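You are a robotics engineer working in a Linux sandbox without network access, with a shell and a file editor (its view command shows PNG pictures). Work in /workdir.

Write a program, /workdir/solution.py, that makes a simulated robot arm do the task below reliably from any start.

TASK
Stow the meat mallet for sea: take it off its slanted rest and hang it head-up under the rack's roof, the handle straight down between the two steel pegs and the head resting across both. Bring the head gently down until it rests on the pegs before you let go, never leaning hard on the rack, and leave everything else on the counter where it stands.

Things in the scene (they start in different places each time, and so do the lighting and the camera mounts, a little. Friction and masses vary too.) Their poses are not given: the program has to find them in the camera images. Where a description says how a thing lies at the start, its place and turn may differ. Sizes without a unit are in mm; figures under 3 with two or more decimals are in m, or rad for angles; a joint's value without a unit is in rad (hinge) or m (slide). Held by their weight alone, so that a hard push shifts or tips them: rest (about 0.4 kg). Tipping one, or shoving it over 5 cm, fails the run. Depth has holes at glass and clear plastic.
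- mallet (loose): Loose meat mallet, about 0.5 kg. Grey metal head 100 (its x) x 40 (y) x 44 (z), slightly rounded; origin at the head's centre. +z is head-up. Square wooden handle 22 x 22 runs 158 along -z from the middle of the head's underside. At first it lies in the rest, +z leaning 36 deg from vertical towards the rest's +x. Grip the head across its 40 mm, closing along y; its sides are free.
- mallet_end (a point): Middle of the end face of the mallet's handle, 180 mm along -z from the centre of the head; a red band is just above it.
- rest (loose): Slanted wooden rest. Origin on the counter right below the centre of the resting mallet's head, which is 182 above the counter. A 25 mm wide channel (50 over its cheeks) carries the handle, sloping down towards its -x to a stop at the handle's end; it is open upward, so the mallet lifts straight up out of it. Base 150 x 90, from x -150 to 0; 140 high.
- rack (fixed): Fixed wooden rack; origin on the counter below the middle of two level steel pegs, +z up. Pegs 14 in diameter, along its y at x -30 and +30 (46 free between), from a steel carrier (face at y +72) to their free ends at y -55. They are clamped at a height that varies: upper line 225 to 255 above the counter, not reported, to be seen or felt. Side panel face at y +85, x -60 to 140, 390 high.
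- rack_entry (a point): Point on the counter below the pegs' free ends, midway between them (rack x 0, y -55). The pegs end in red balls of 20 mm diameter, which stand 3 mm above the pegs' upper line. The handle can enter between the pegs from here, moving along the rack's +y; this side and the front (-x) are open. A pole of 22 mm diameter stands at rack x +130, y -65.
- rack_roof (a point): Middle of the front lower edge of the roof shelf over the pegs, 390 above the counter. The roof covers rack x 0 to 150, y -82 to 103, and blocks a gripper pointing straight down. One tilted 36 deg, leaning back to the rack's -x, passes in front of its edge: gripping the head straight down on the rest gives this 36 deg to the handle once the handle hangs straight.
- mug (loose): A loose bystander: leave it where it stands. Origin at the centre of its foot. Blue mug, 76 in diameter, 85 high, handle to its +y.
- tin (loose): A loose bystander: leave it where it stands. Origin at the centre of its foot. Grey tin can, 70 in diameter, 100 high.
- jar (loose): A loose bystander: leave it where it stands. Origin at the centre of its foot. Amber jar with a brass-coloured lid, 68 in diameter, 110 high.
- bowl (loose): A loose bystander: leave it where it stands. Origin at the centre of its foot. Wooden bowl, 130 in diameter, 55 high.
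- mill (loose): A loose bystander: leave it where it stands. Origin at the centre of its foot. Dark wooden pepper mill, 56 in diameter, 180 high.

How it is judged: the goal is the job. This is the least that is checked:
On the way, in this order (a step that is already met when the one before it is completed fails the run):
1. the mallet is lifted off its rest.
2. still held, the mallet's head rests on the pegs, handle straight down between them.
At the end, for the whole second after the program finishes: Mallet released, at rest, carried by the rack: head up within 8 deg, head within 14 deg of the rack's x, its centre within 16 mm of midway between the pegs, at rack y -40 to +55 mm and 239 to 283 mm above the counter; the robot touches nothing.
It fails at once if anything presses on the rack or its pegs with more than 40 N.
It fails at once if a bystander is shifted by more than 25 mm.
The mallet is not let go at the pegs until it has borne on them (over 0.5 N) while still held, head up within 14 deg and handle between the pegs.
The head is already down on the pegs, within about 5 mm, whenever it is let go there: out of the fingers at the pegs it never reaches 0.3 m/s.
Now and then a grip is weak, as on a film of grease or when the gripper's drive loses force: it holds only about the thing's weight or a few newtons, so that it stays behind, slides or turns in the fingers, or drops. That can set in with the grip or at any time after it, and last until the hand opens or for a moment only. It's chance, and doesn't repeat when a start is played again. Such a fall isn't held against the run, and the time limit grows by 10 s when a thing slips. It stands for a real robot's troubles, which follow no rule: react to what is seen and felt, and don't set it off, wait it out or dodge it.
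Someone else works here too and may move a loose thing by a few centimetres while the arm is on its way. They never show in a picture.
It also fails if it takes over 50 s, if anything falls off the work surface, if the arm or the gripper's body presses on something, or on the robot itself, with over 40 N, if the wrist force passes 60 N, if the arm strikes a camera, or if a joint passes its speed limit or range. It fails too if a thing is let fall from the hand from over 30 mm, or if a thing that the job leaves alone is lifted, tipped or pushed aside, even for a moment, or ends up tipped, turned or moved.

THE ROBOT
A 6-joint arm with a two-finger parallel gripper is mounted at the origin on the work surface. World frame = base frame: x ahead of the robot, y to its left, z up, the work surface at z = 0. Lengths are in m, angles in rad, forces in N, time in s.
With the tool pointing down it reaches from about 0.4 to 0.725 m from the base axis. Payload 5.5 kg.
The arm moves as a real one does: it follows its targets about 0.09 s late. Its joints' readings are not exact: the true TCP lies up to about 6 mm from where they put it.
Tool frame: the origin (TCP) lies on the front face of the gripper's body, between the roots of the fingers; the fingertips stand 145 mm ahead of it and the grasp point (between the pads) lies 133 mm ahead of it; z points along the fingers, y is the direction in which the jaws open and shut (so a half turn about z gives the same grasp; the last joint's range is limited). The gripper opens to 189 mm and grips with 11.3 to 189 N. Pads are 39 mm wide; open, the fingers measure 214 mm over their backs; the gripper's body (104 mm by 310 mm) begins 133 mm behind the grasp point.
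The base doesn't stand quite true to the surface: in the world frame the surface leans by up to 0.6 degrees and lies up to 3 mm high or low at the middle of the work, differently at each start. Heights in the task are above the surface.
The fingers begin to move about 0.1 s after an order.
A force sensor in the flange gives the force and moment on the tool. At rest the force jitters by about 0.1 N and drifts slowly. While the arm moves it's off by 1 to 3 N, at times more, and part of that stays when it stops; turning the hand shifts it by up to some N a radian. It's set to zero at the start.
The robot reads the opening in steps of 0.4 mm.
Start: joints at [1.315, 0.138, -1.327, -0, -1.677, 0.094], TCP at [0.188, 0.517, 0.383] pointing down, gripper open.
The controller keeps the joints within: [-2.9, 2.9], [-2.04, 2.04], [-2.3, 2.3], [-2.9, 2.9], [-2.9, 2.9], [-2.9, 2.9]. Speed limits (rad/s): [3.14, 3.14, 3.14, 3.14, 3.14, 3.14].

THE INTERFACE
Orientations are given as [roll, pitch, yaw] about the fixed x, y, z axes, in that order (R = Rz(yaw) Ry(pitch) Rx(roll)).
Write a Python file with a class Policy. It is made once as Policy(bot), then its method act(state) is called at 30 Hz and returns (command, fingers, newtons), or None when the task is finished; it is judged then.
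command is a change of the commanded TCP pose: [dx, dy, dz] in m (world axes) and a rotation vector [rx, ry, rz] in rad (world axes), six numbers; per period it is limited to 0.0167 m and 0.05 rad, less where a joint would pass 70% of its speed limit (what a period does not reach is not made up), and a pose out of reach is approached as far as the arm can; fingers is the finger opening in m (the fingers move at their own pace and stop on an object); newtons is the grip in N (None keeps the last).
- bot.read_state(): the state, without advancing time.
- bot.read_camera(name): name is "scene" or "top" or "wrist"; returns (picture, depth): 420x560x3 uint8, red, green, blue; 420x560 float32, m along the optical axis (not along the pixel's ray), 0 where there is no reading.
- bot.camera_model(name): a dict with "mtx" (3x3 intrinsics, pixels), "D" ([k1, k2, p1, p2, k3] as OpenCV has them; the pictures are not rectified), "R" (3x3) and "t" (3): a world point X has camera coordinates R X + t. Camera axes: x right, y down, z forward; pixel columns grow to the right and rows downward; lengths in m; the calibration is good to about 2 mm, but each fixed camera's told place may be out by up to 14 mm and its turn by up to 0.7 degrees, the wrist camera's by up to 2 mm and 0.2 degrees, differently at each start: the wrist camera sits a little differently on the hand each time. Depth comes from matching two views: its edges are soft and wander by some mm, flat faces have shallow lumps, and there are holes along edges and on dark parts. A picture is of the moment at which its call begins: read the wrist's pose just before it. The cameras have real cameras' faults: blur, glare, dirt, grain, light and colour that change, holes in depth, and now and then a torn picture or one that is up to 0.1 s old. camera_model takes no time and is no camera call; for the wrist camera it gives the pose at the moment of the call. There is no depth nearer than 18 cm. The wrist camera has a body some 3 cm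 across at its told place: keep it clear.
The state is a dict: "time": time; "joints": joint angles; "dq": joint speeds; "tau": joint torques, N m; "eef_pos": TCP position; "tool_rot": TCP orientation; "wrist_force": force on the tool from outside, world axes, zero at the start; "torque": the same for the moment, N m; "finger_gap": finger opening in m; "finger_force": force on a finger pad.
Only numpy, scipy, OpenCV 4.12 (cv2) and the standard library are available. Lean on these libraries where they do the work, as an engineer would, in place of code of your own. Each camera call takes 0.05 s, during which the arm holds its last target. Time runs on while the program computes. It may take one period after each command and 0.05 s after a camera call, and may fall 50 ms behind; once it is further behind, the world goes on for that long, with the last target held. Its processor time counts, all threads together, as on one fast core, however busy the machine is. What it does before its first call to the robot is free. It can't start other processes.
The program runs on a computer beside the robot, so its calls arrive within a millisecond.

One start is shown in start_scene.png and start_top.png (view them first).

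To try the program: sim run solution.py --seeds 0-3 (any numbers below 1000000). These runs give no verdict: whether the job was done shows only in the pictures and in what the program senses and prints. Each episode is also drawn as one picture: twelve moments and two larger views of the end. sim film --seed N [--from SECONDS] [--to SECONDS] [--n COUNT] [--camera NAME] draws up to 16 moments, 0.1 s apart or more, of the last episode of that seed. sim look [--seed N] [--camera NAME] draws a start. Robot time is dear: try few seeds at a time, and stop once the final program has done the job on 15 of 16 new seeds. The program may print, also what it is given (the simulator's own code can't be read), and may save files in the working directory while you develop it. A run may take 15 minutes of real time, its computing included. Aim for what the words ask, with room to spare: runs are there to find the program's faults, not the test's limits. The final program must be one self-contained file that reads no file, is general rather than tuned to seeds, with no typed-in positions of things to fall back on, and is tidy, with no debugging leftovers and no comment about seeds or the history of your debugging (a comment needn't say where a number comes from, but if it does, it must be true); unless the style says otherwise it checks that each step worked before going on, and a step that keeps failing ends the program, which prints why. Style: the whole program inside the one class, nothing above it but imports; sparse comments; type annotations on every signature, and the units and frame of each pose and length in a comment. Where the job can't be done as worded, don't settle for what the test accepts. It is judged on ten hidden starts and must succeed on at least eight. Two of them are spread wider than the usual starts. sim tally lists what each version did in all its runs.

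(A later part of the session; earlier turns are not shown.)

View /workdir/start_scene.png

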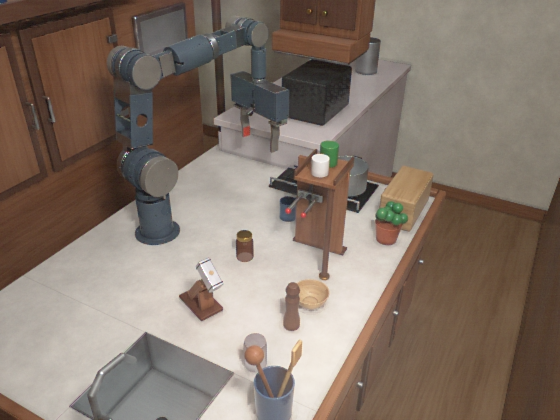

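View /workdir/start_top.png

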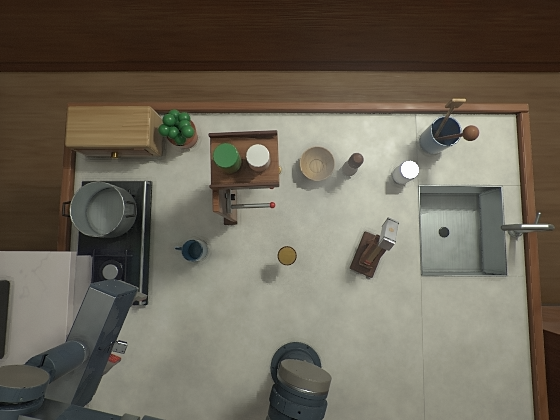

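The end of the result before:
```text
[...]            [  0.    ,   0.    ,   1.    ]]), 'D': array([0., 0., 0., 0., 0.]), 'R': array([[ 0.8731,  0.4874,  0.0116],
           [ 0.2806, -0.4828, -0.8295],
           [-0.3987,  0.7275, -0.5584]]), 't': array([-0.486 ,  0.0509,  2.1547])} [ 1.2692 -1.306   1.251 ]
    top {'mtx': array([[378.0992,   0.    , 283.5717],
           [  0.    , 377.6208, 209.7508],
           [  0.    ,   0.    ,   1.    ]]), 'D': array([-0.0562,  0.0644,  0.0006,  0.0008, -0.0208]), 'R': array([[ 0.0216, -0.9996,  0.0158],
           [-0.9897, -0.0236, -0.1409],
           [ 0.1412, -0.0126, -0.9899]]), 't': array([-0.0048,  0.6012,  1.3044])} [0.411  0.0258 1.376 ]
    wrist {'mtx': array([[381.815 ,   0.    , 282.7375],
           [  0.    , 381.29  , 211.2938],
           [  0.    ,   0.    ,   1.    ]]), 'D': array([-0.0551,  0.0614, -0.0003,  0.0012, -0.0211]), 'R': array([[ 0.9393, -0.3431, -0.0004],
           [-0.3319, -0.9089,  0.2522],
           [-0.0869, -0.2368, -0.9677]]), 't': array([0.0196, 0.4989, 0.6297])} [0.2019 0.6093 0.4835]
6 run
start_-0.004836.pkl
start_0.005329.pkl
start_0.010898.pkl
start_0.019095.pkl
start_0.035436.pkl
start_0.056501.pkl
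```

```bash
cd /workdir; cat > util.py <<'E'
import numpy as np, cv2, pickle, glob
from scipy.spatial.transform import Rotation as Rot
np.set_printoptions(precision=4,suppress=True,linewidth=160)
def cloud(m,dep):
    h,w=dep.shape
    u,v=np.meshgrid(np.arange(w),np.arange(h))
    r=cv2.undistortPoints(np.stack([u,v],-1).reshape(-1,1,2).astype(np.float32),m['mtx'],m['D']).reshape(h,w,2)
    P=np.dstack([r*dep[...,None],dep])
    return (P-m['t'])@m['R']
def ortho(P,C,ax,lim,res,top):
    a,b=ax
    W=int((lim[1]-lim[0])/res);H=int((lim[3]-lim[2])/res)
    im=np.full((H,W,3),(60,30,30),np.uint8)
    o=np.argsort(top);P=P[o];C=C[o]
    i=((P[:,a]-lim[0])/res).astype(int);j=H-1-((P[:,b]-lim[2])/res).astype(int)
    k=(i>=0)&(i<W)&(j>=0)&(j<H)
    im[j[k],i[k]]=C[k][:,::-1]
    return im
def hmap(P,dep,hi=0.45):
    im=cv2.applyColorMap(np.clip((P[...,2]+0.02)/hi*255,0,255).astype(np.uint8),cv2.COLORMAP_TURBO); im[dep==0]=0
    return im
E
python3 -c "
from util import *
rows=[]
for f in ['0.010898','0.019095','-0.004836']:
    d=pickle.load(open(f'data/start_{f}.pkl','rb'))
    r=[]
    for n,sl in (('top',np.s_[110:300,120:420]),('scene',np.s_[130:320,120:420])):
        m,im,dep=d[n];P=cloud(m,dep)
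        r+= [cv2.resize(hmap(P,dep)[sl],None,fx=2.5,fy=2.5,interpolation=0)]
    rows.append(np.hstack(r))
cv2.imwrite('pics/a.png',np.vstack(rows))
st=d['st'];Rt=Rot.from_euler('xyz',st['tool_rot']).as_matrix();m=d['wrist'][0]
print(Rt.T@(-m['R'].T@m['t']-st['eef_pos'])); print(Rt.T@m['R'].T)
"
```

View /workdir/pics/a.png

```text
[ 0.0916 -0.019  -0.1009]
[[-0.0004 -0.9679 -0.2514]
 [ 1.     -0.0003 -0.0005]
 [ 0.0004 -0.2514  0.9679]]
```

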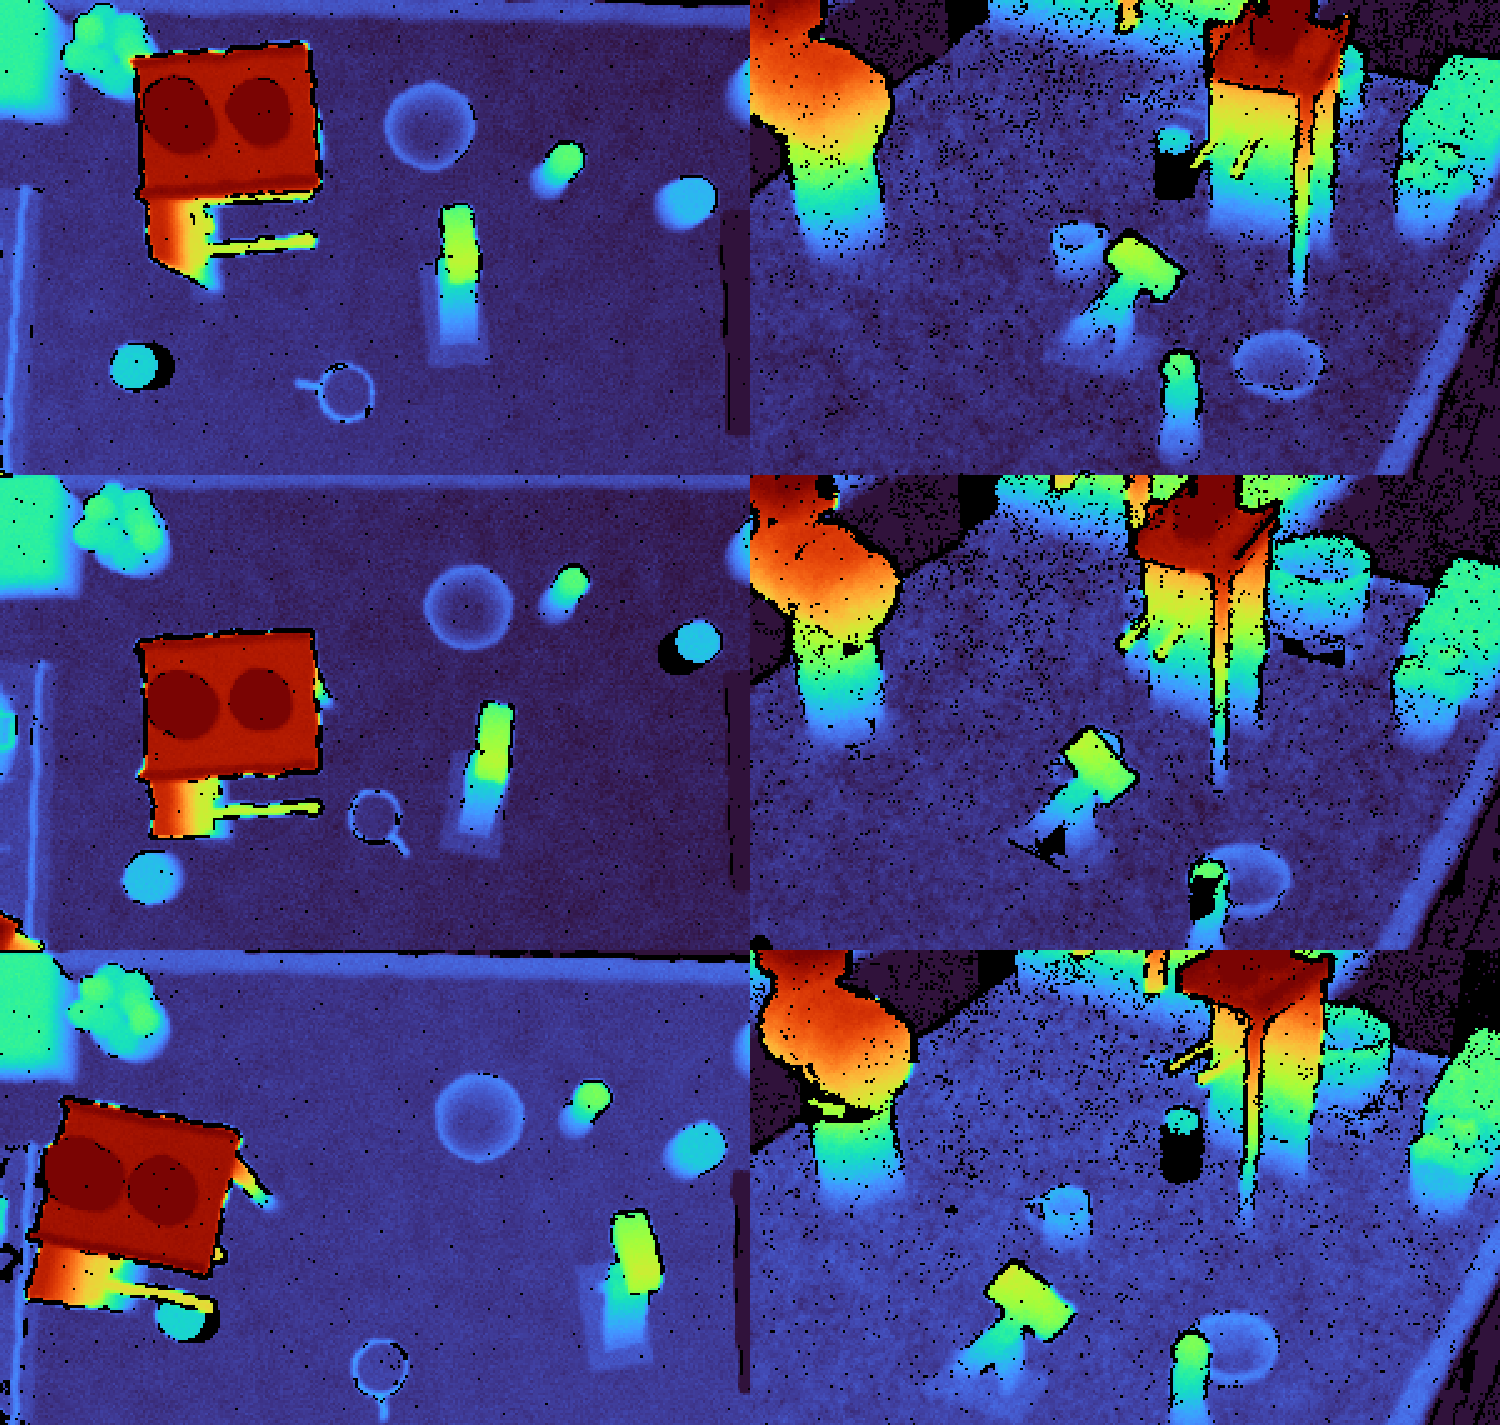

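```bash
cd /workdir; cat > coarse.py <<'E'
from util import *
from scipy import ndimage as ndi
def level(P):
    k=(P[:,0]>0.2)&(P[:,0]<0.8)&(abs(P[:,1])<0.45)&(abs(P[:,2])<0.04)
    Q=P[k][::5];A=np.c_[Q[:,:2],np.ones(len(Q))];c=np.array([0,0,np.median(Q[:,2])])
    for tol in (0.015,0.008,0.005):
        i=abs(A@c-Q[:,2])<tol;c=np.linalg.lstsq(A[i],Q[i,2],rcond=None)[0]
    P=P.copy();P[:,2]-=P[:,:2]@c[:2]+c[2];return P,c
def blobs(P,res=0.006):
    ij=((P[:,:2]-P[:,:2].min(0))/res).astype(int);g=np.zeros(ij.max(0)+1,bool);g[ij[:,0],ij[:,1]]=1
    l,n=ndi.label(g,np.ones((3,3)));L=l[ij[:,0],ij[:,1]]
    return [P[L==i] for i in range(1,n+1) if (L==i).sum()>40]
def coarse(m,dep,v=False):
    P=cloud(m,dep)[dep>0];P,c=level(P)
    P=P[(P[:,0]>0.2)&(np.hypot(P[:,0],P[:,1])<0.95)]
    for b in blobs(P[(P[:,2]>0.395)&(P[:,2]<0.5)]):
        (cx,cy),(w,h),a=cv2.minAreaRect(b[:,:2].astype(np.float32))
        if w>h:w,h,a=h,w,a+90
        a=np.radians((a+90)%180-90)
        if abs(w-.15)<.02 and abs(h-.185)<.02:
            R=Rot.from_euler('z',a).as_matrix();rack=(np.array([cx,cy,0])-R@[.075,.0105,0],a)
            if v:print('roof',rack,w,h,np.percentile(b[:,2],[10,30,50,70,90]),c)
    for b in blobs(P[(P[:,2]>0.16)&(P[:,2]<0.5)]):
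        (cx,cy),(w,h),a=cv2.minAreaRect(b[:,:2].astype(np.float32))
        if 0.21<b[:,2].max()<0.245 and 0.03<min(w,h)<0.06 and 0.07<max(w,h)<0.12:
            if w<h:a+=90
            mal=(np.array([cx,cy,.182]),np.radians((a+90)%180-90))
            if v:print('  head',mal,w,h)
    return rack,mal
if __name__=='__main__':
  for f in sorted(glob.glob('data/start*')):
    d=pickle.load(open(f,'rb'));coarse(d['top'][0],d['top'][2],True)
E
python3 coarse.py
cat util.py > dump1.py; sed -n '2,/^if __name/p' coarse.py | head -n -1 >> dump1.py; cat >> dump1.py <<'E'
def tool(yaw,tilt): return Rot.from_euler('z',yaw)*Rot.from_euler('y',-tilt)*Rot.from_euler('x',np.pi)
class Policy:
    def __init__(s,bot):
        s.bot=bot;s.g=s.run();s.log=[];s.shots=[]
    def act(s,st):
        s.st=st;s.log.append(st)
        return next(s.g,None)
    def move(s,g,R,v=0.3):
        p=g-R.apply([0,0,.133]);p0,R0=s.p,s.R;rv=(R*R0.inv()).as_rotvec()
        n=int(30*max(np.linalg.norm(p-p0)/v*1.6,np.linalg.norm(rv)/0.9*1.6,0.4))
        for i in range(1,n+1):
            a=.5-.5*np.cos(np.pi*i/n);q=p0+a*(p-p0);Q=Rot.from_rotvec(a*rv)*R0
            c=np.r_[q-s.p,(Q*s.R.inv()).as_rotvec()];s.p,s.R=q,Q
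            yield c,s.f,70
        yield from s.wait(10)
        print(s.st['time'],'err',s.st['eef_pos']-s.p,s.st['joints'],s.st['wrist_force'])
    def wait(s,n):
        for i in range(n): yield np.zeros(6),s.f,70
    def shot(s,n='wrist'):
        s.shots.append((s.bot.read_state(),s.bot.camera_model(n))+tuple(s.bot.read_camera(n)))
    def run(s):
        s.p=s.st['eef_pos'];s.R=Rot.from_euler('xyz',s.st['tool_rot']);s.f=0.189
        m=s.bot.camera_model('top');(ro,ry),(mo,my)=coarse(m,s.bot.read_camera('top')[1],True)
        Rr=Rot.from_euler('z',ry)
        yield from s.move(s.p+[0,0,-0.03],s.R)
        yield from s.move(ro+Rr.apply([-.12,0,.38]),tool(ry,np.radians(35)));s.shot()
        yield from s.move(ro+Rr.apply([-.06,-.06,.34]),tool(ry,np.radians(45)));s.shot();s.shot('scene')
        yield from s.move(ro+Rr.apply([-.03,-.12,.33]),tool(ry,np.radians(50)));s.shot()
        R=tool(my,np.radians(14))
        yield from s.move(mo+[0,0,.14],R);s.shot()
        yield from s.move(mo-R.apply([0,0,.07]),R);s.shot()
        s.f=0.11
        yield from s.move(mo,R);s.shot()
        pickle.dump((s.log,s.shots,(ro,ry,mo,my)),open('data/v_%.4f.pkl'%m['t'][0],'wb'))
E
sim run dump1.py --seeds 1-1
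```

```text
roof (array([0.478 , 0.3031, 0.    ]), np.float64(-0.16455672375599611)) 0.1630222499370575 0.18934617936611176 [0.4069 0.4091 0.4131 0.4408 0.4816] [-0.0047 -0.0053  0.0056]
  head (array([ 0.5217, -0.2793,  0.182 ]), np.float64(0.1381739436471796)) 0.10107137262821198 0.04565592110157013
roof (array([0.6245, 0.1455, 0.    ]), np.float64(-0.040604151876002116)) 0.15580062568187714 0.18314827978610992 [0.4061 0.4085 0.4145 0.4343 0.4807] [ 0.0055 -0.0035  0.0009]
  head (array([ 0.5369, -0.3095,  0.182 ]), np.float64(0.19481560999574687)) 0.10086148977279663 0.054290708154439926
roof (array([0.597 , 0.2068, 0.    ]), np.float64(0.10351607288597121)) 0.1566777229309082 0.18600665032863617 [0.405  0.4075 0.4142 0.4351 0.4794] [-0.0087  0.0096  0.0002]
  head (array([ 0.5741, -0.0423,  0.182 ]), np.float64(0.10777267815765051)) 0.0984857976436615 0.042903635650873184
roof (array([0.481 , 0.1905, 0.    ]), np.float64(0.05765732108691782)) 0.15378329157829285 0.18208949267864227 [0.4058 0.4081 0.4116 0.4297 0.4802] [-0.0017  0.0082 -0.0078]
  head (array([ 0.5349, -0.097 ,  0.182 ]), np.float64(-0.1014537875168411)) 0.041635360568761826 0.10097436606884003
roof (array([0.638 , 0.1683, 0.    ]), np.float64(0.14207616540155343)) 0.16078919172286987 0.18374288082122803 [0.4064 0.4091 0.4168 0.4384 0.4807] [-0.0108  0.0003 -0.0056]
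  head (array([ 0.5765, -0.2775,  0.182 ]), np.float64(-0.1972949630363402)) 0.04882844164967537 0.09894033521413803
roof (array([0.6601, 0.1554, 0.    ]), np.float64(0.03434651394026452)) 0.15868660807609558 0.1834367960691452 [0.4053 0.4079 0.4161 0.4426 0.4796] [0.0045 0.0104 0.0084]
  head (array([ 0.5099, -0.2366,  0.182 ]), np.float64(-0.20410972594974397)) 0.04152088612318039 0.10183362662792206
seed 1: ran (9.53 s)
  peaks (forces smoothed over 0.04 s; joint_speed as a share of its limit): {'wrist_N': 5.16, 'joint_speed': 0.37}
  printed:
    roof (array([0.597 , 0.2062, 0.    ]), np.float64(0.1094843833364069)) 0.1572452038526535 0.1854080855846405 [0.4053 0.4076 0.4145 0.4351 0.4795] [-0.0101  0.0097  0.0008]
      head (array([ 0.5729, -0.0432,  0.182 ]), np.float64(0.07069431021593953)) 0.09838733822107315 0.042770788073539734
    0.9167 err [-0.     -0.0001  0.0001] [ 1.3146  0.2012 -1.0448  0.0001 -1.8959  0.0936] [-0.1361  0.1015 -0.5081]
    3.45 err [0.     0.0001 0.0004] [ 0.831  -0.5968 -1.8917 -0.3966 -1.3779  0.7043] [-4.6694  0.4299 -1.4215]
    4.3 err [0.0001 0.0001 0.0007] [ 0.6385 -0.7471 -2.1637 -0.4237 -1.0526  0.6124] [-4.9404  0.0597 -2.0178]
    5.1333 err [ 0.0002 -0.0003  0.0008] [ 0.4075 -0.8041 -2.2572 -0.3037 -0.8602  0.3947] [-4.132   0.1437 -1.8371]
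    6.6167 err [-0.0003  0.0002 -0.    ] [ 0.0007 -0.0739 -1.424   0.0171 -1.5465 -0.0686] [-3.7765  0.3474 -0.6349]
    7.4 err [0.0006 0.0002 0.0014] [-0.0021 -0.1443 -1.6317  0.0182 -1.4093 -0.0736] [-3.6976 -0.365  -0.1334]
    8.1833 err [ 0.     -0.001   0.0015] [-0.0017 -0.1036 -1.731   0.0182 -1.2679 -0.0736] [-3.3945 -0.1162  0.0306]
seed 1 drawn, picture: /workdir/pics/film_7_1.png
1 run
```

```bash
cd /workdir; cat > kin.py <<'E'
from util import *
from scipy.optimize import least_squares
log,shots,c=pickle.load(open('data/v_0.0109.pkl','rb'))
ims=[s[2][...,::-1] for s in shots];hs=[hmap(cloud(s[1],s[3]),s[3]) for s in shots]
cv2.imwrite('pics/a.png',np.vstack([np.hstack([ims[i] for i in (0,1,3)]),np.hstack([hs[i] for i in (0,1,3)]),np.hstack(ims[4:]),np.hstack(hs[4:])]))
q=np.array([l['joints'] for l in log]);p=np.array([l['eef_pos'] for l in log]);R=Rot.from_euler('xyz',[l['tool_rot'] for l in log])
import itertools
for s4,s6 in itertools.product((1,-1),(1,-1)):
    ax=np.array([[0,0,1],[0,1,0],[0,-1,0],[0,0,s4],[0,-1,0],[0,0,s6]])
    F=Rot.identity(len(q));Fs=[]
    for i in range(6):
        F=F*Rot.from_rotvec(q[:,i:i+1]*ax[i]);Fs.append(F.as_matrix())
    E=(F.inv()*R);e=(E*E[0].inv()).magnitude().max();print(s4,s6,e,E[0].as_rotvec())
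    if e<0.02:
        cols=[(0,0),(0,1),(0,2),(1,0),(1,2),(2,0),(2,2),(3,0),(3,1),(4,0),(4,2),(5,0),(5,1)]
        A=np.stack([Fs[i][:,:,j] for i,j in cols],-1).reshape(-1,len(cols));x=np.linalg.lstsq(A,p.ravel(),rcond=None)[0]
        print(dict(zip(cols,x.round(4).tolist())),abs(A@x-p.ravel()).max())
E
python3 kin.py
```

View /workdir/pics/a.png

View /workdir/pics/film_7_1.png

```text
1 1 1.2838213546849554e-15 [0.     0.     3.1416]
{(0, 0): 0.0, (0, 1): 0.0124, (0, 2): 0.2933, (1, 0): -0.0, (1, 2): 0.3725, (2, 0): 0.0, (2, 2): 0.4994, (3, 0): 0.0, (3, 1): -0.0638, (4, 0): -0.0, (4, 2): 0.3319, (5, 0): 0.0, (5, 1): -0.0} 2.1649348980190553e-15
1 -1 1.2214766095874425 [ 0.     -0.     -2.9544]
-1 1 0.8475076182259386 [0.     0.0003 3.1416]
-1 -1 1.2935079266838327 [-0.     -0.0003 -2.9544]
```

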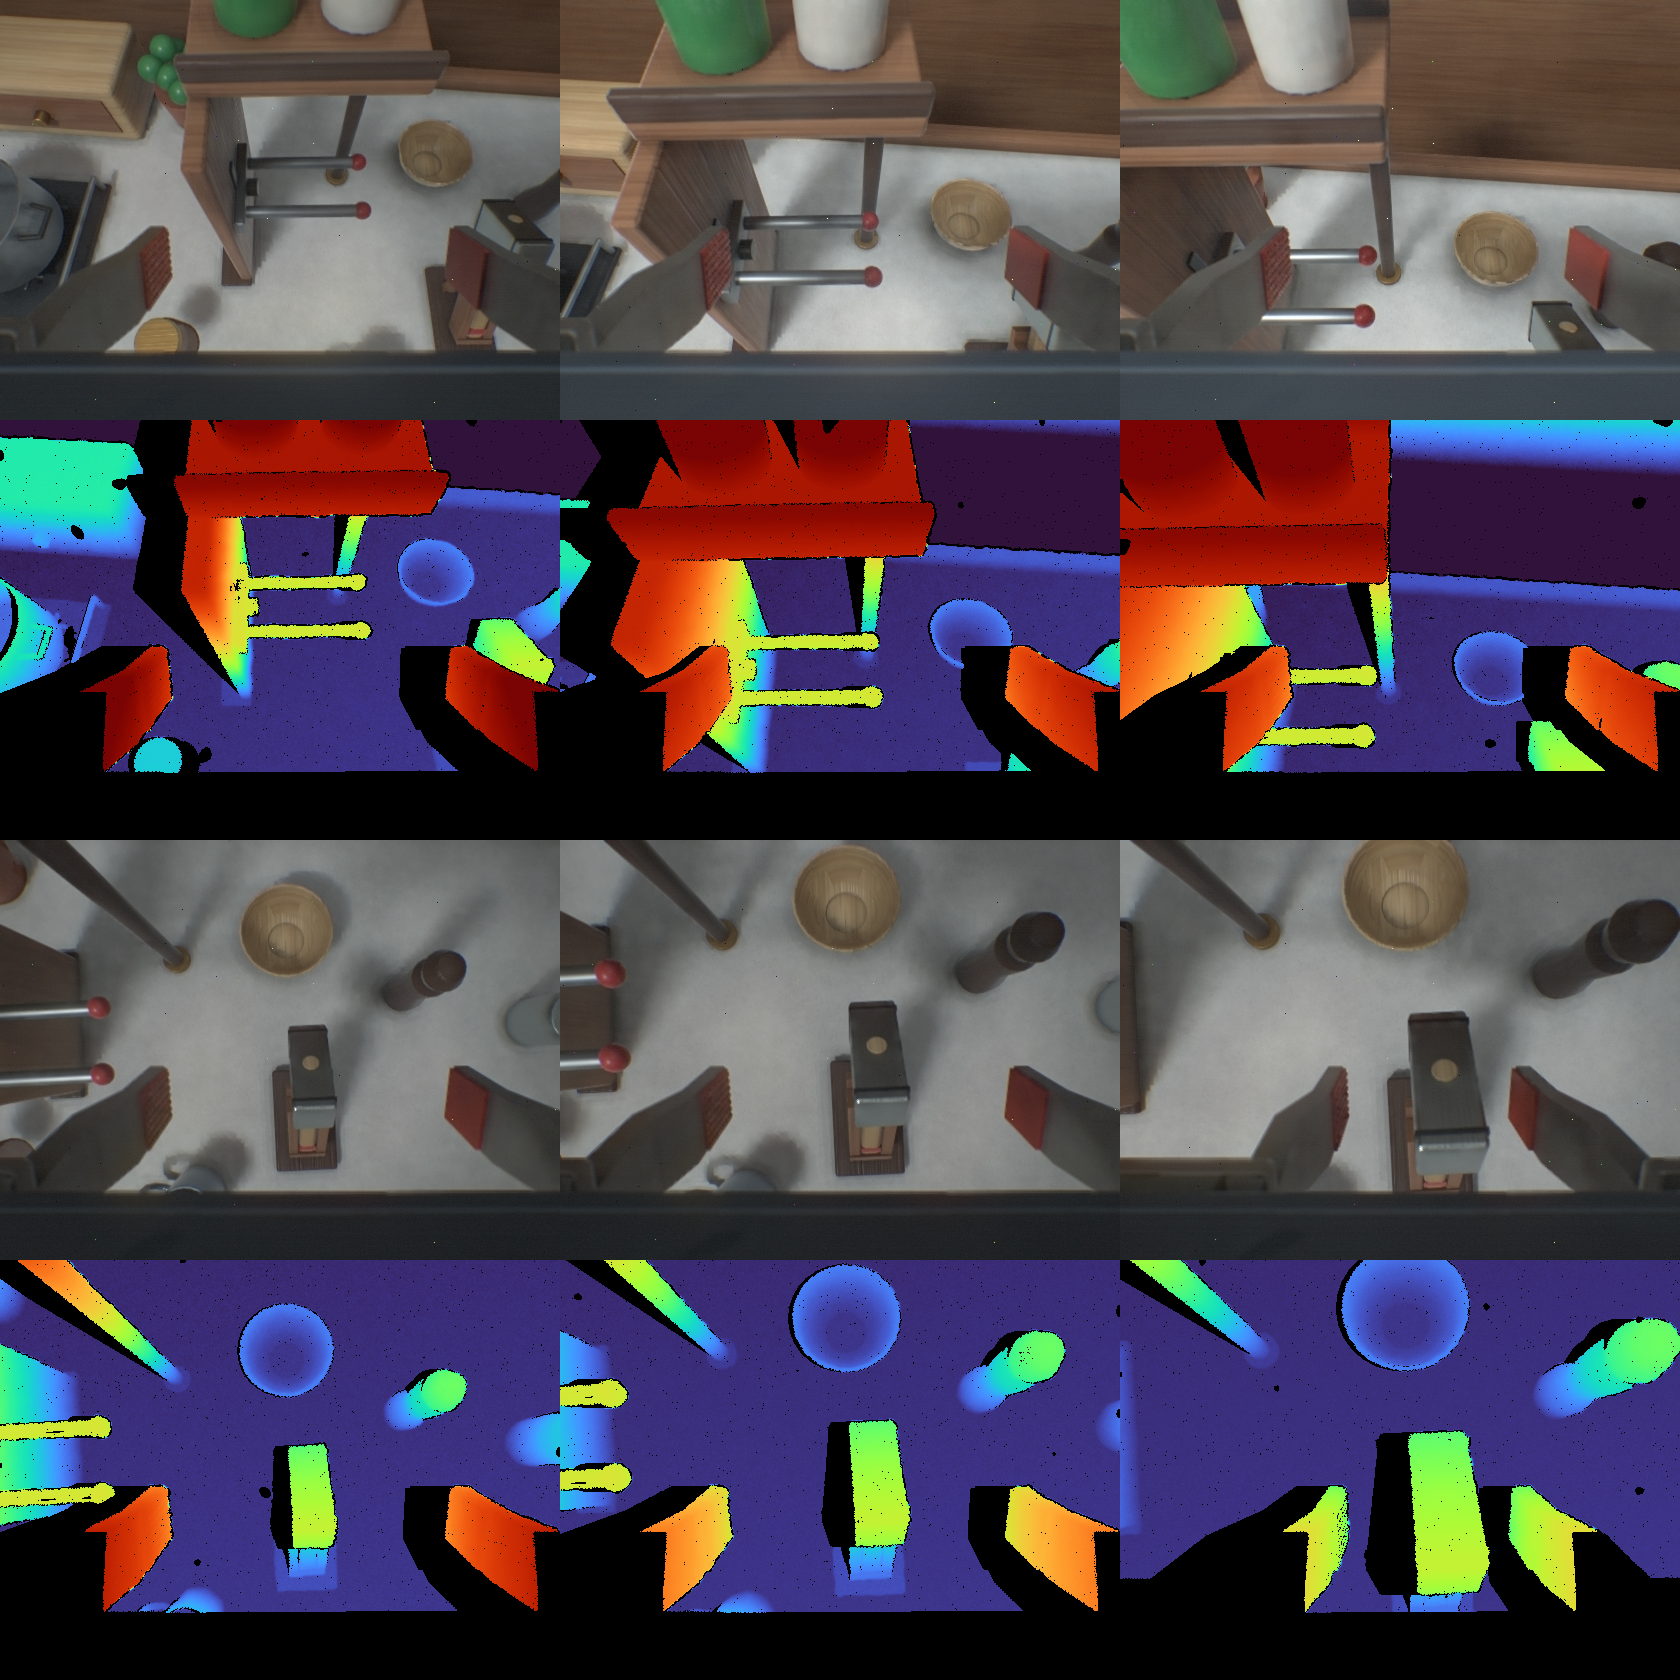

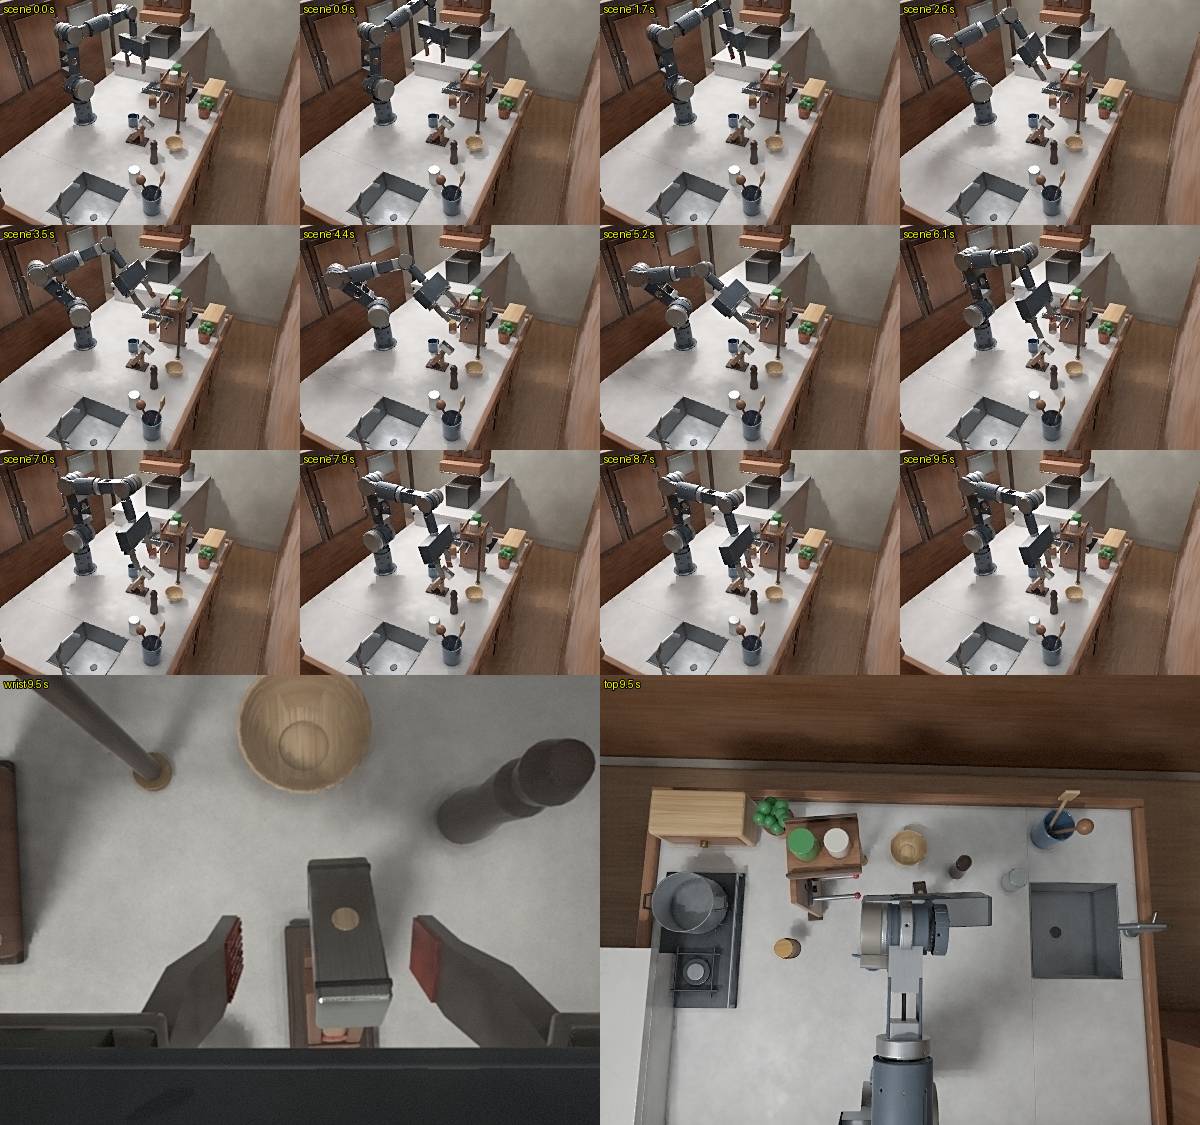

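```bash
cd /workdir; cat > body.py <<'E'
from util import *
log,shots,c=pickle.load(open('data/v_0.0109.pkl','rb'))
def grid(im,lim,res,step=.05):
    for x in np.arange(np.ceil(lim[0]/step)*step,lim[1],step):
        i=int((x-lim[0])/res);cv2.line(im,(i,0),(i,im.shape[0]),(0,90,0),1);cv2.putText(im,'%d'%round(x*1000),(i,12),0,.4,(255,255,255))
    for y in np.arange(np.ceil(lim[2]/step)*step,lim[3],step):
        j=im.shape[0]-1-int((y-lim[2])/res);cv2.line(im,(0,j),(im.shape[1],j),(0,90,0),1);cv2.putText(im,'%d'%round(y*1000),(0,j),0,.4,(255,255,255))
    return im
def three(P,C,cen,h,res,k=1):
    s=(abs(P-cen)<h).all(1);P=P[s];C=C[s];o=[]
    for ax,t in (((0,2),-P[:,1]),((1,2),-P[:,0]),((0,1),P[:,2])):
        lim=[cen[ax[0]]-h,cen[ax[0]]+h+1e-6,cen[ax[1]]-h,cen[ax[1]]+h+1e-6]
        o.append(grid(cv2.resize(ortho(P,C,ax,lim,res*k,t),None,fx=k,fy=k,interpolation=0),lim,res))
    return np.hstack(o)
if __name__=='__main__':
    rows=[]
    d=pickle.load(open('data/start_0.010898.pkl','rb'))
    Ps=[];Cs=[]
    for (st,m,im,dep),col in (((d['st'],)+d['top'],(255,80,80)),((d['st'],)+d['scene'],(80,255,80)),(shots[2],(255,255,0)),(shots[0],(255,255,255))):
        P=cloud(m,dep)[dep>0];P=Rot.from_euler('xyz',st['tool_rot']).inv().apply(P-st['eef_pos']);Ps.append(P);Cs.append(np.tile(col,(len(P),1)))
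    rows.append(three(np.vstack(Ps),np.vstack(Cs),np.array([0,0,-.02]),.2,.0008,2))
    Ps=[];Cs=[]
    for i in (0,1,3):
        st,m,im,dep=shots[i];P=cloud(m,dep)[dep>0];k=np.abs(Rot.from_euler('xyz',st['tool_rot']).inv().apply(P-st['eef_pos'])-[0,0,.07])
        k=~(k<[.04,.14,.085]).all(1)
        Ps.append(Rot.from_euler('z',-c[1]).apply(P-c[0])[k]);Cs.append(np.clip(im[dep>0][k]*1.8,0,255))
    rows.append(three(np.vstack(Ps),np.vstack(Cs),np.array([0,0,.3]),.2,.0008))
    rows.append(three(np.vstack(Ps),np.vstack(Cs),np.array([0,0,.25]),.1,.0004))
    cv2.imwrite('pics/a.png',np.vstack(rows))
    cv2.imwrite('pics/b.png',np.hstack([cv2.resize(shots[2][2][60:260,170:370],None,fx=4,fy=4,interpolation=2),cv2.resize(d['scene'][1][0:200,170:370],None,fx=4,fy=4,interpolation=2)]))
E
python3 body.py
```

View /workdir/pics/a.png

View /workdir/pics/b.png

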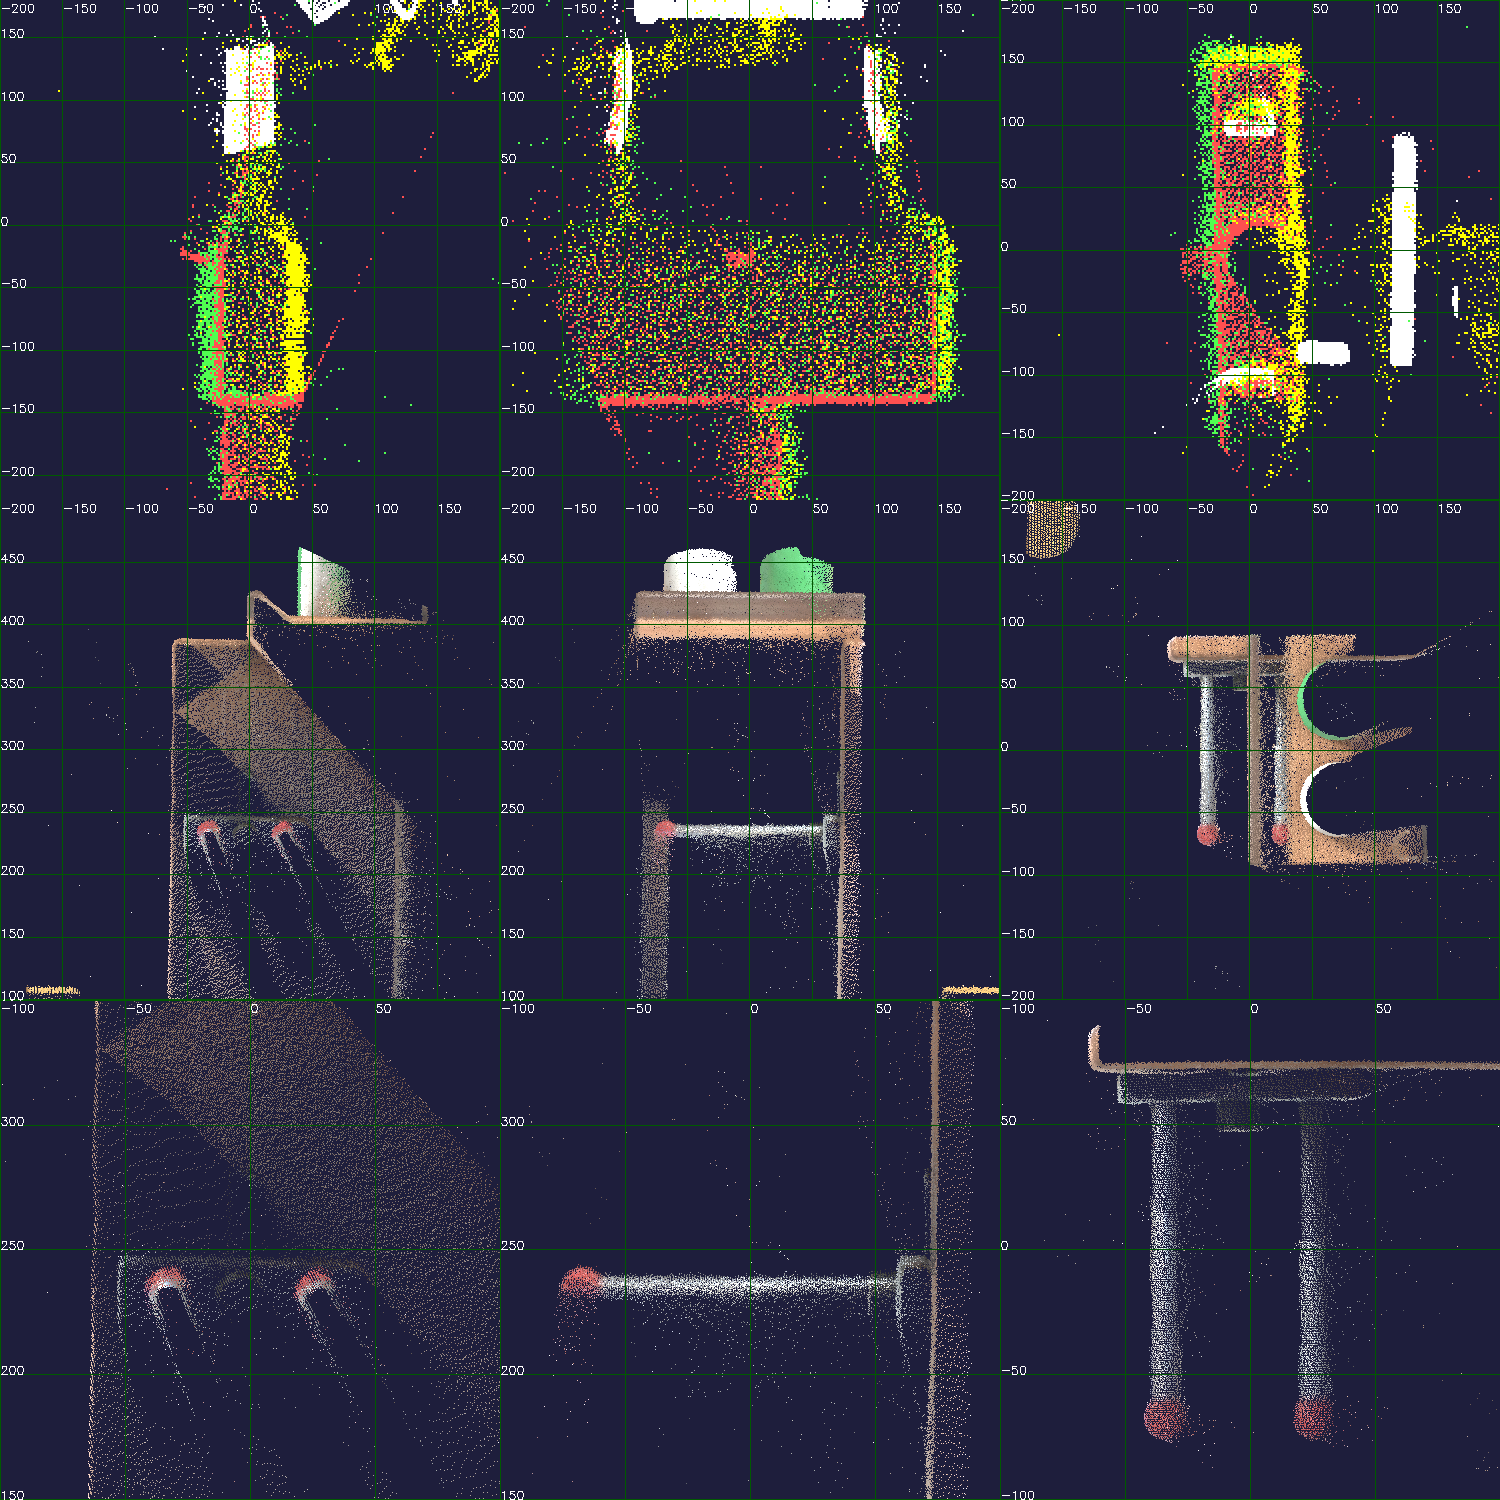

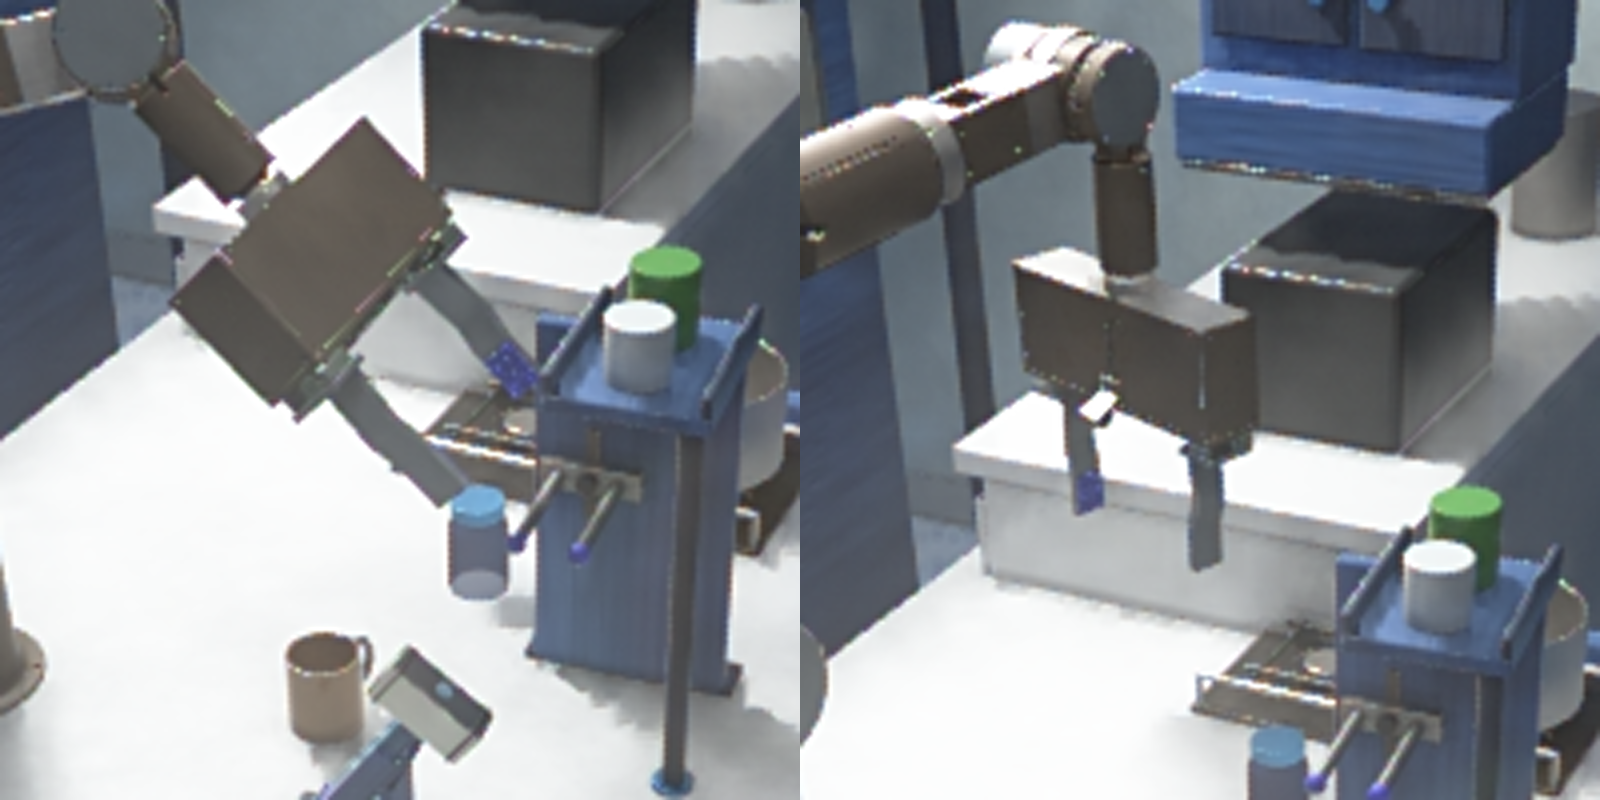

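```bash
cd /workdir; cat > chk.py <<'E'
from util import *
from coarse import level
log,shots,c=pickle.load(open('data/v_0.0109.pkl','rb'))
rays=[[],[]]
for i in (0,1,3,4,5,6):
    st,m,im,dep=shots[i];P=cloud(m,dep);print(i,'plane',level(P[dep>0])[1])
    f=im.astype(float);red=(f[...,0]>1.7*f[...,1])&(f[...,0]>1.6*f[...,2])
    L=Rot.from_euler('z',-c[1]).apply((P-c[0]).reshape(-1,3)).reshape(P.shape)
    for j,x in enumerate((-.035,.025)):
        k=red&(np.linalg.norm(L-[x,-.067,.233],axis=2)<.02)
        if k.sum()>30:
            v,u=np.nonzero(k);(cu,cv),r=cv2.minEnclosingCircle(np.c_[u,v].astype(np.float32))
            d=np.r_[cv2.undistortPoints(np.array([[[cu,cv]]]),m['mtx'],m['D']).ravel(),1]@m['R'];d/=np.linalg.norm(d);o=-m['R'].T@m['t']
            rays[j].append((o,d));w=np.s_[round(cv)-2:round(cv)+3,round(cu)-2:round(cu)+3]
            print('   ball',j,np.median(P[w][dep[w]>0],0)+.01*d)
for r in rays:
    A=sum(np.eye(3)-np.outer(d,d) for o,d in r);b=sum((np.eye(3)-np.outer(d,d))@o for o,d in r);x=np.linalg.solve(A,b);print(x,[round(np.linalg.norm(np.cross(x-o,d))*1e3,1) for o,d in r])
for l in log[-26:]:print(l['time'],l['eef_pos'],l['finger_gap'],l['wrist_force'])
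d=pickle.load(open('data/start_0.010898.pkl','rb'));P=cloud(d['scene'][0],d['scene'][2])[d['scene'][2]>0]
k=(P[:,0]<-.2)&(abs(P[:,1])<.3)&(P[:,2]>.3)&(P[:,2]<.8);print('wall',np.percentile(P[k,0],[5,50,95,99]))
k=(P[:,0]>.0)&(P[:,1]>.7)&(P[:,2]>.5);print('hood',np.percentile(P[k],[1,50],axis=0))
E
python3 chk.py
```

```text
0 plane [-0.0119 -0.0114  0.0069]
   ball 0 [0.5732 0.1354 0.2326]
   ball 1 [0.6337 0.1422 0.2323]
1 plane [-0.0122 -0.0131  0.0063]
   ball 0 [0.5753 0.1343 0.2317]
   ball 1 [0.6328 0.1423 0.2312]
3 plane [-0.0081 -0.0152  0.0028]
   ball 0 [0.5722 0.1359 0.2309]
   ball 1 [0.6318 0.1423 0.2299]
4 plane [-0.0143 -0.0034  0.0078]
   ball 0 [0.5696 0.1389 0.2339]
   ball 1 [0.6283 0.1461 0.2328]
5 plane [-0.0142 -0.0033  0.0076]
   ball 0 [0.5702 0.1386 0.2337]
   ball 1 [0.6296 0.1471 0.2326]
6 plane [-0.0137 -0.0032  0.0075]
[0.5702 0.1354 0.24  ] [np.float64(1.3), np.float64(1.3), np.float64(1.3), np.float64(0.5), np.float64(0.1)]
[0.6281 0.1426 0.2396] [np.float64(1.3), np.float64(0.5), np.float64(2.0), np.float64(0.6), np.float64(0.1)]
7.3 [ 0.5249 -0.0465  0.3809] 0.188559 [-4.0752 -0.4151 -0.5329]
7.3333 [ 0.5248 -0.0465  0.3807] 0.188559 [-4.0664 -0.1196 -0.0879]
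7.3667 [ 0.5246 -0.0465  0.3805] 0.188559 [-4.2047 -0.298   0.2802]
7.4 [ 0.5245 -0.0465  0.3804] 0.188559 [-3.6976 -0.365  -0.1334]
7.4833 [ 0.5243 -0.0466  0.38  ] 0.188559 [-4.314  -0.0523  0.5637]
7.5167 [ 0.5244 -0.0465  0.3797] 0.188559 [-4.9693 -0.1396  2.3585]
7.55 [ 0.5246 -0.0466  0.3786] 0.188559 [-5.0947 -0.528   2.7912]
7.5833 [ 0.5252 -0.0466  0.3765] 0.185238 [-5.249  -0.1326  3.2437]
7.6167 [ 0.5262 -0.0466  0.3731] 0.17822700000000002 [-6.1766 -0.1333  4.5148]
7.65 [ 0.5278 -0.0466  0.3677] 0.170109 [-5.3988 -0.9868  4.3116]
7.6833 [ 0.5296 -0.0466  0.3609] 0.160884 [-4.5738 -1.7041  3.1953]
7.7167 [ 0.5316 -0.0466  0.353 ] 0.15129 [-3.9322 -0.1591  1.8053]
7.75 [ 0.5336 -0.0467  0.3447] 0.141327 [-4.3042 -1.5719  0.7164]
7.7833 [ 0.5355 -0.0467  0.3366] 0.131364 [-3.7911 -1.4644 -1.4196]
7.8167 [ 0.5371 -0.0467  0.3292] 0.12177 [-4.2082  0.1785 -1.8595]
7.85 [ 0.5384 -0.0467  0.323 ] 0.11586600000000001 [-3.6277  0.7211 -4.8674]
7.8833 [ 0.5393 -0.0468  0.3185] 0.11291400000000001 [-2.7962 -0.0105 -5.1506]
7.9167 [ 0.5399 -0.0468  0.3157] 0.11143800000000001 [-4.0897 -0.5968 -3.5002]
7.95 [ 0.5401 -0.0468  0.3142] 0.1107 [-3.0345 -0.2449 -1.9714]
7.9833 [ 0.5404 -0.0468  0.3136] 0.11033100000000001 [-3.6512 -0.4543 -0.7485]
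8.0167 [ 0.5405 -0.0468  0.3133] 0.11033100000000001 [-3.6298 -0.1087 -0.0266]
8.05 [ 0.5406 -0.0468  0.3131] 0.109962 [-3.7556  0.1536  0.0034]
8.0833 [ 0.5407 -0.0468  0.3129] 0.109962 [-3.7249 -0.1886  0.3748]
8.1167 [ 0.5407 -0.0468  0.3128] 0.109962 [-4.0392 -1.26    0.4557]
8.15 [ 0.5408 -0.0467  0.3126] 0.109962 [-3.7322 -0.1667  0.268 ]
8.1833 [ 0.5408 -0.0465  0.3125] 0.109962 [-3.3945 -0.1162  0.0306]
wall [-0.5923 -0.5705 -0.5549 -0.5405]
hood [[0.0104 0.9675 0.5018]
 [0.2874 1.056  0.5952]]
```

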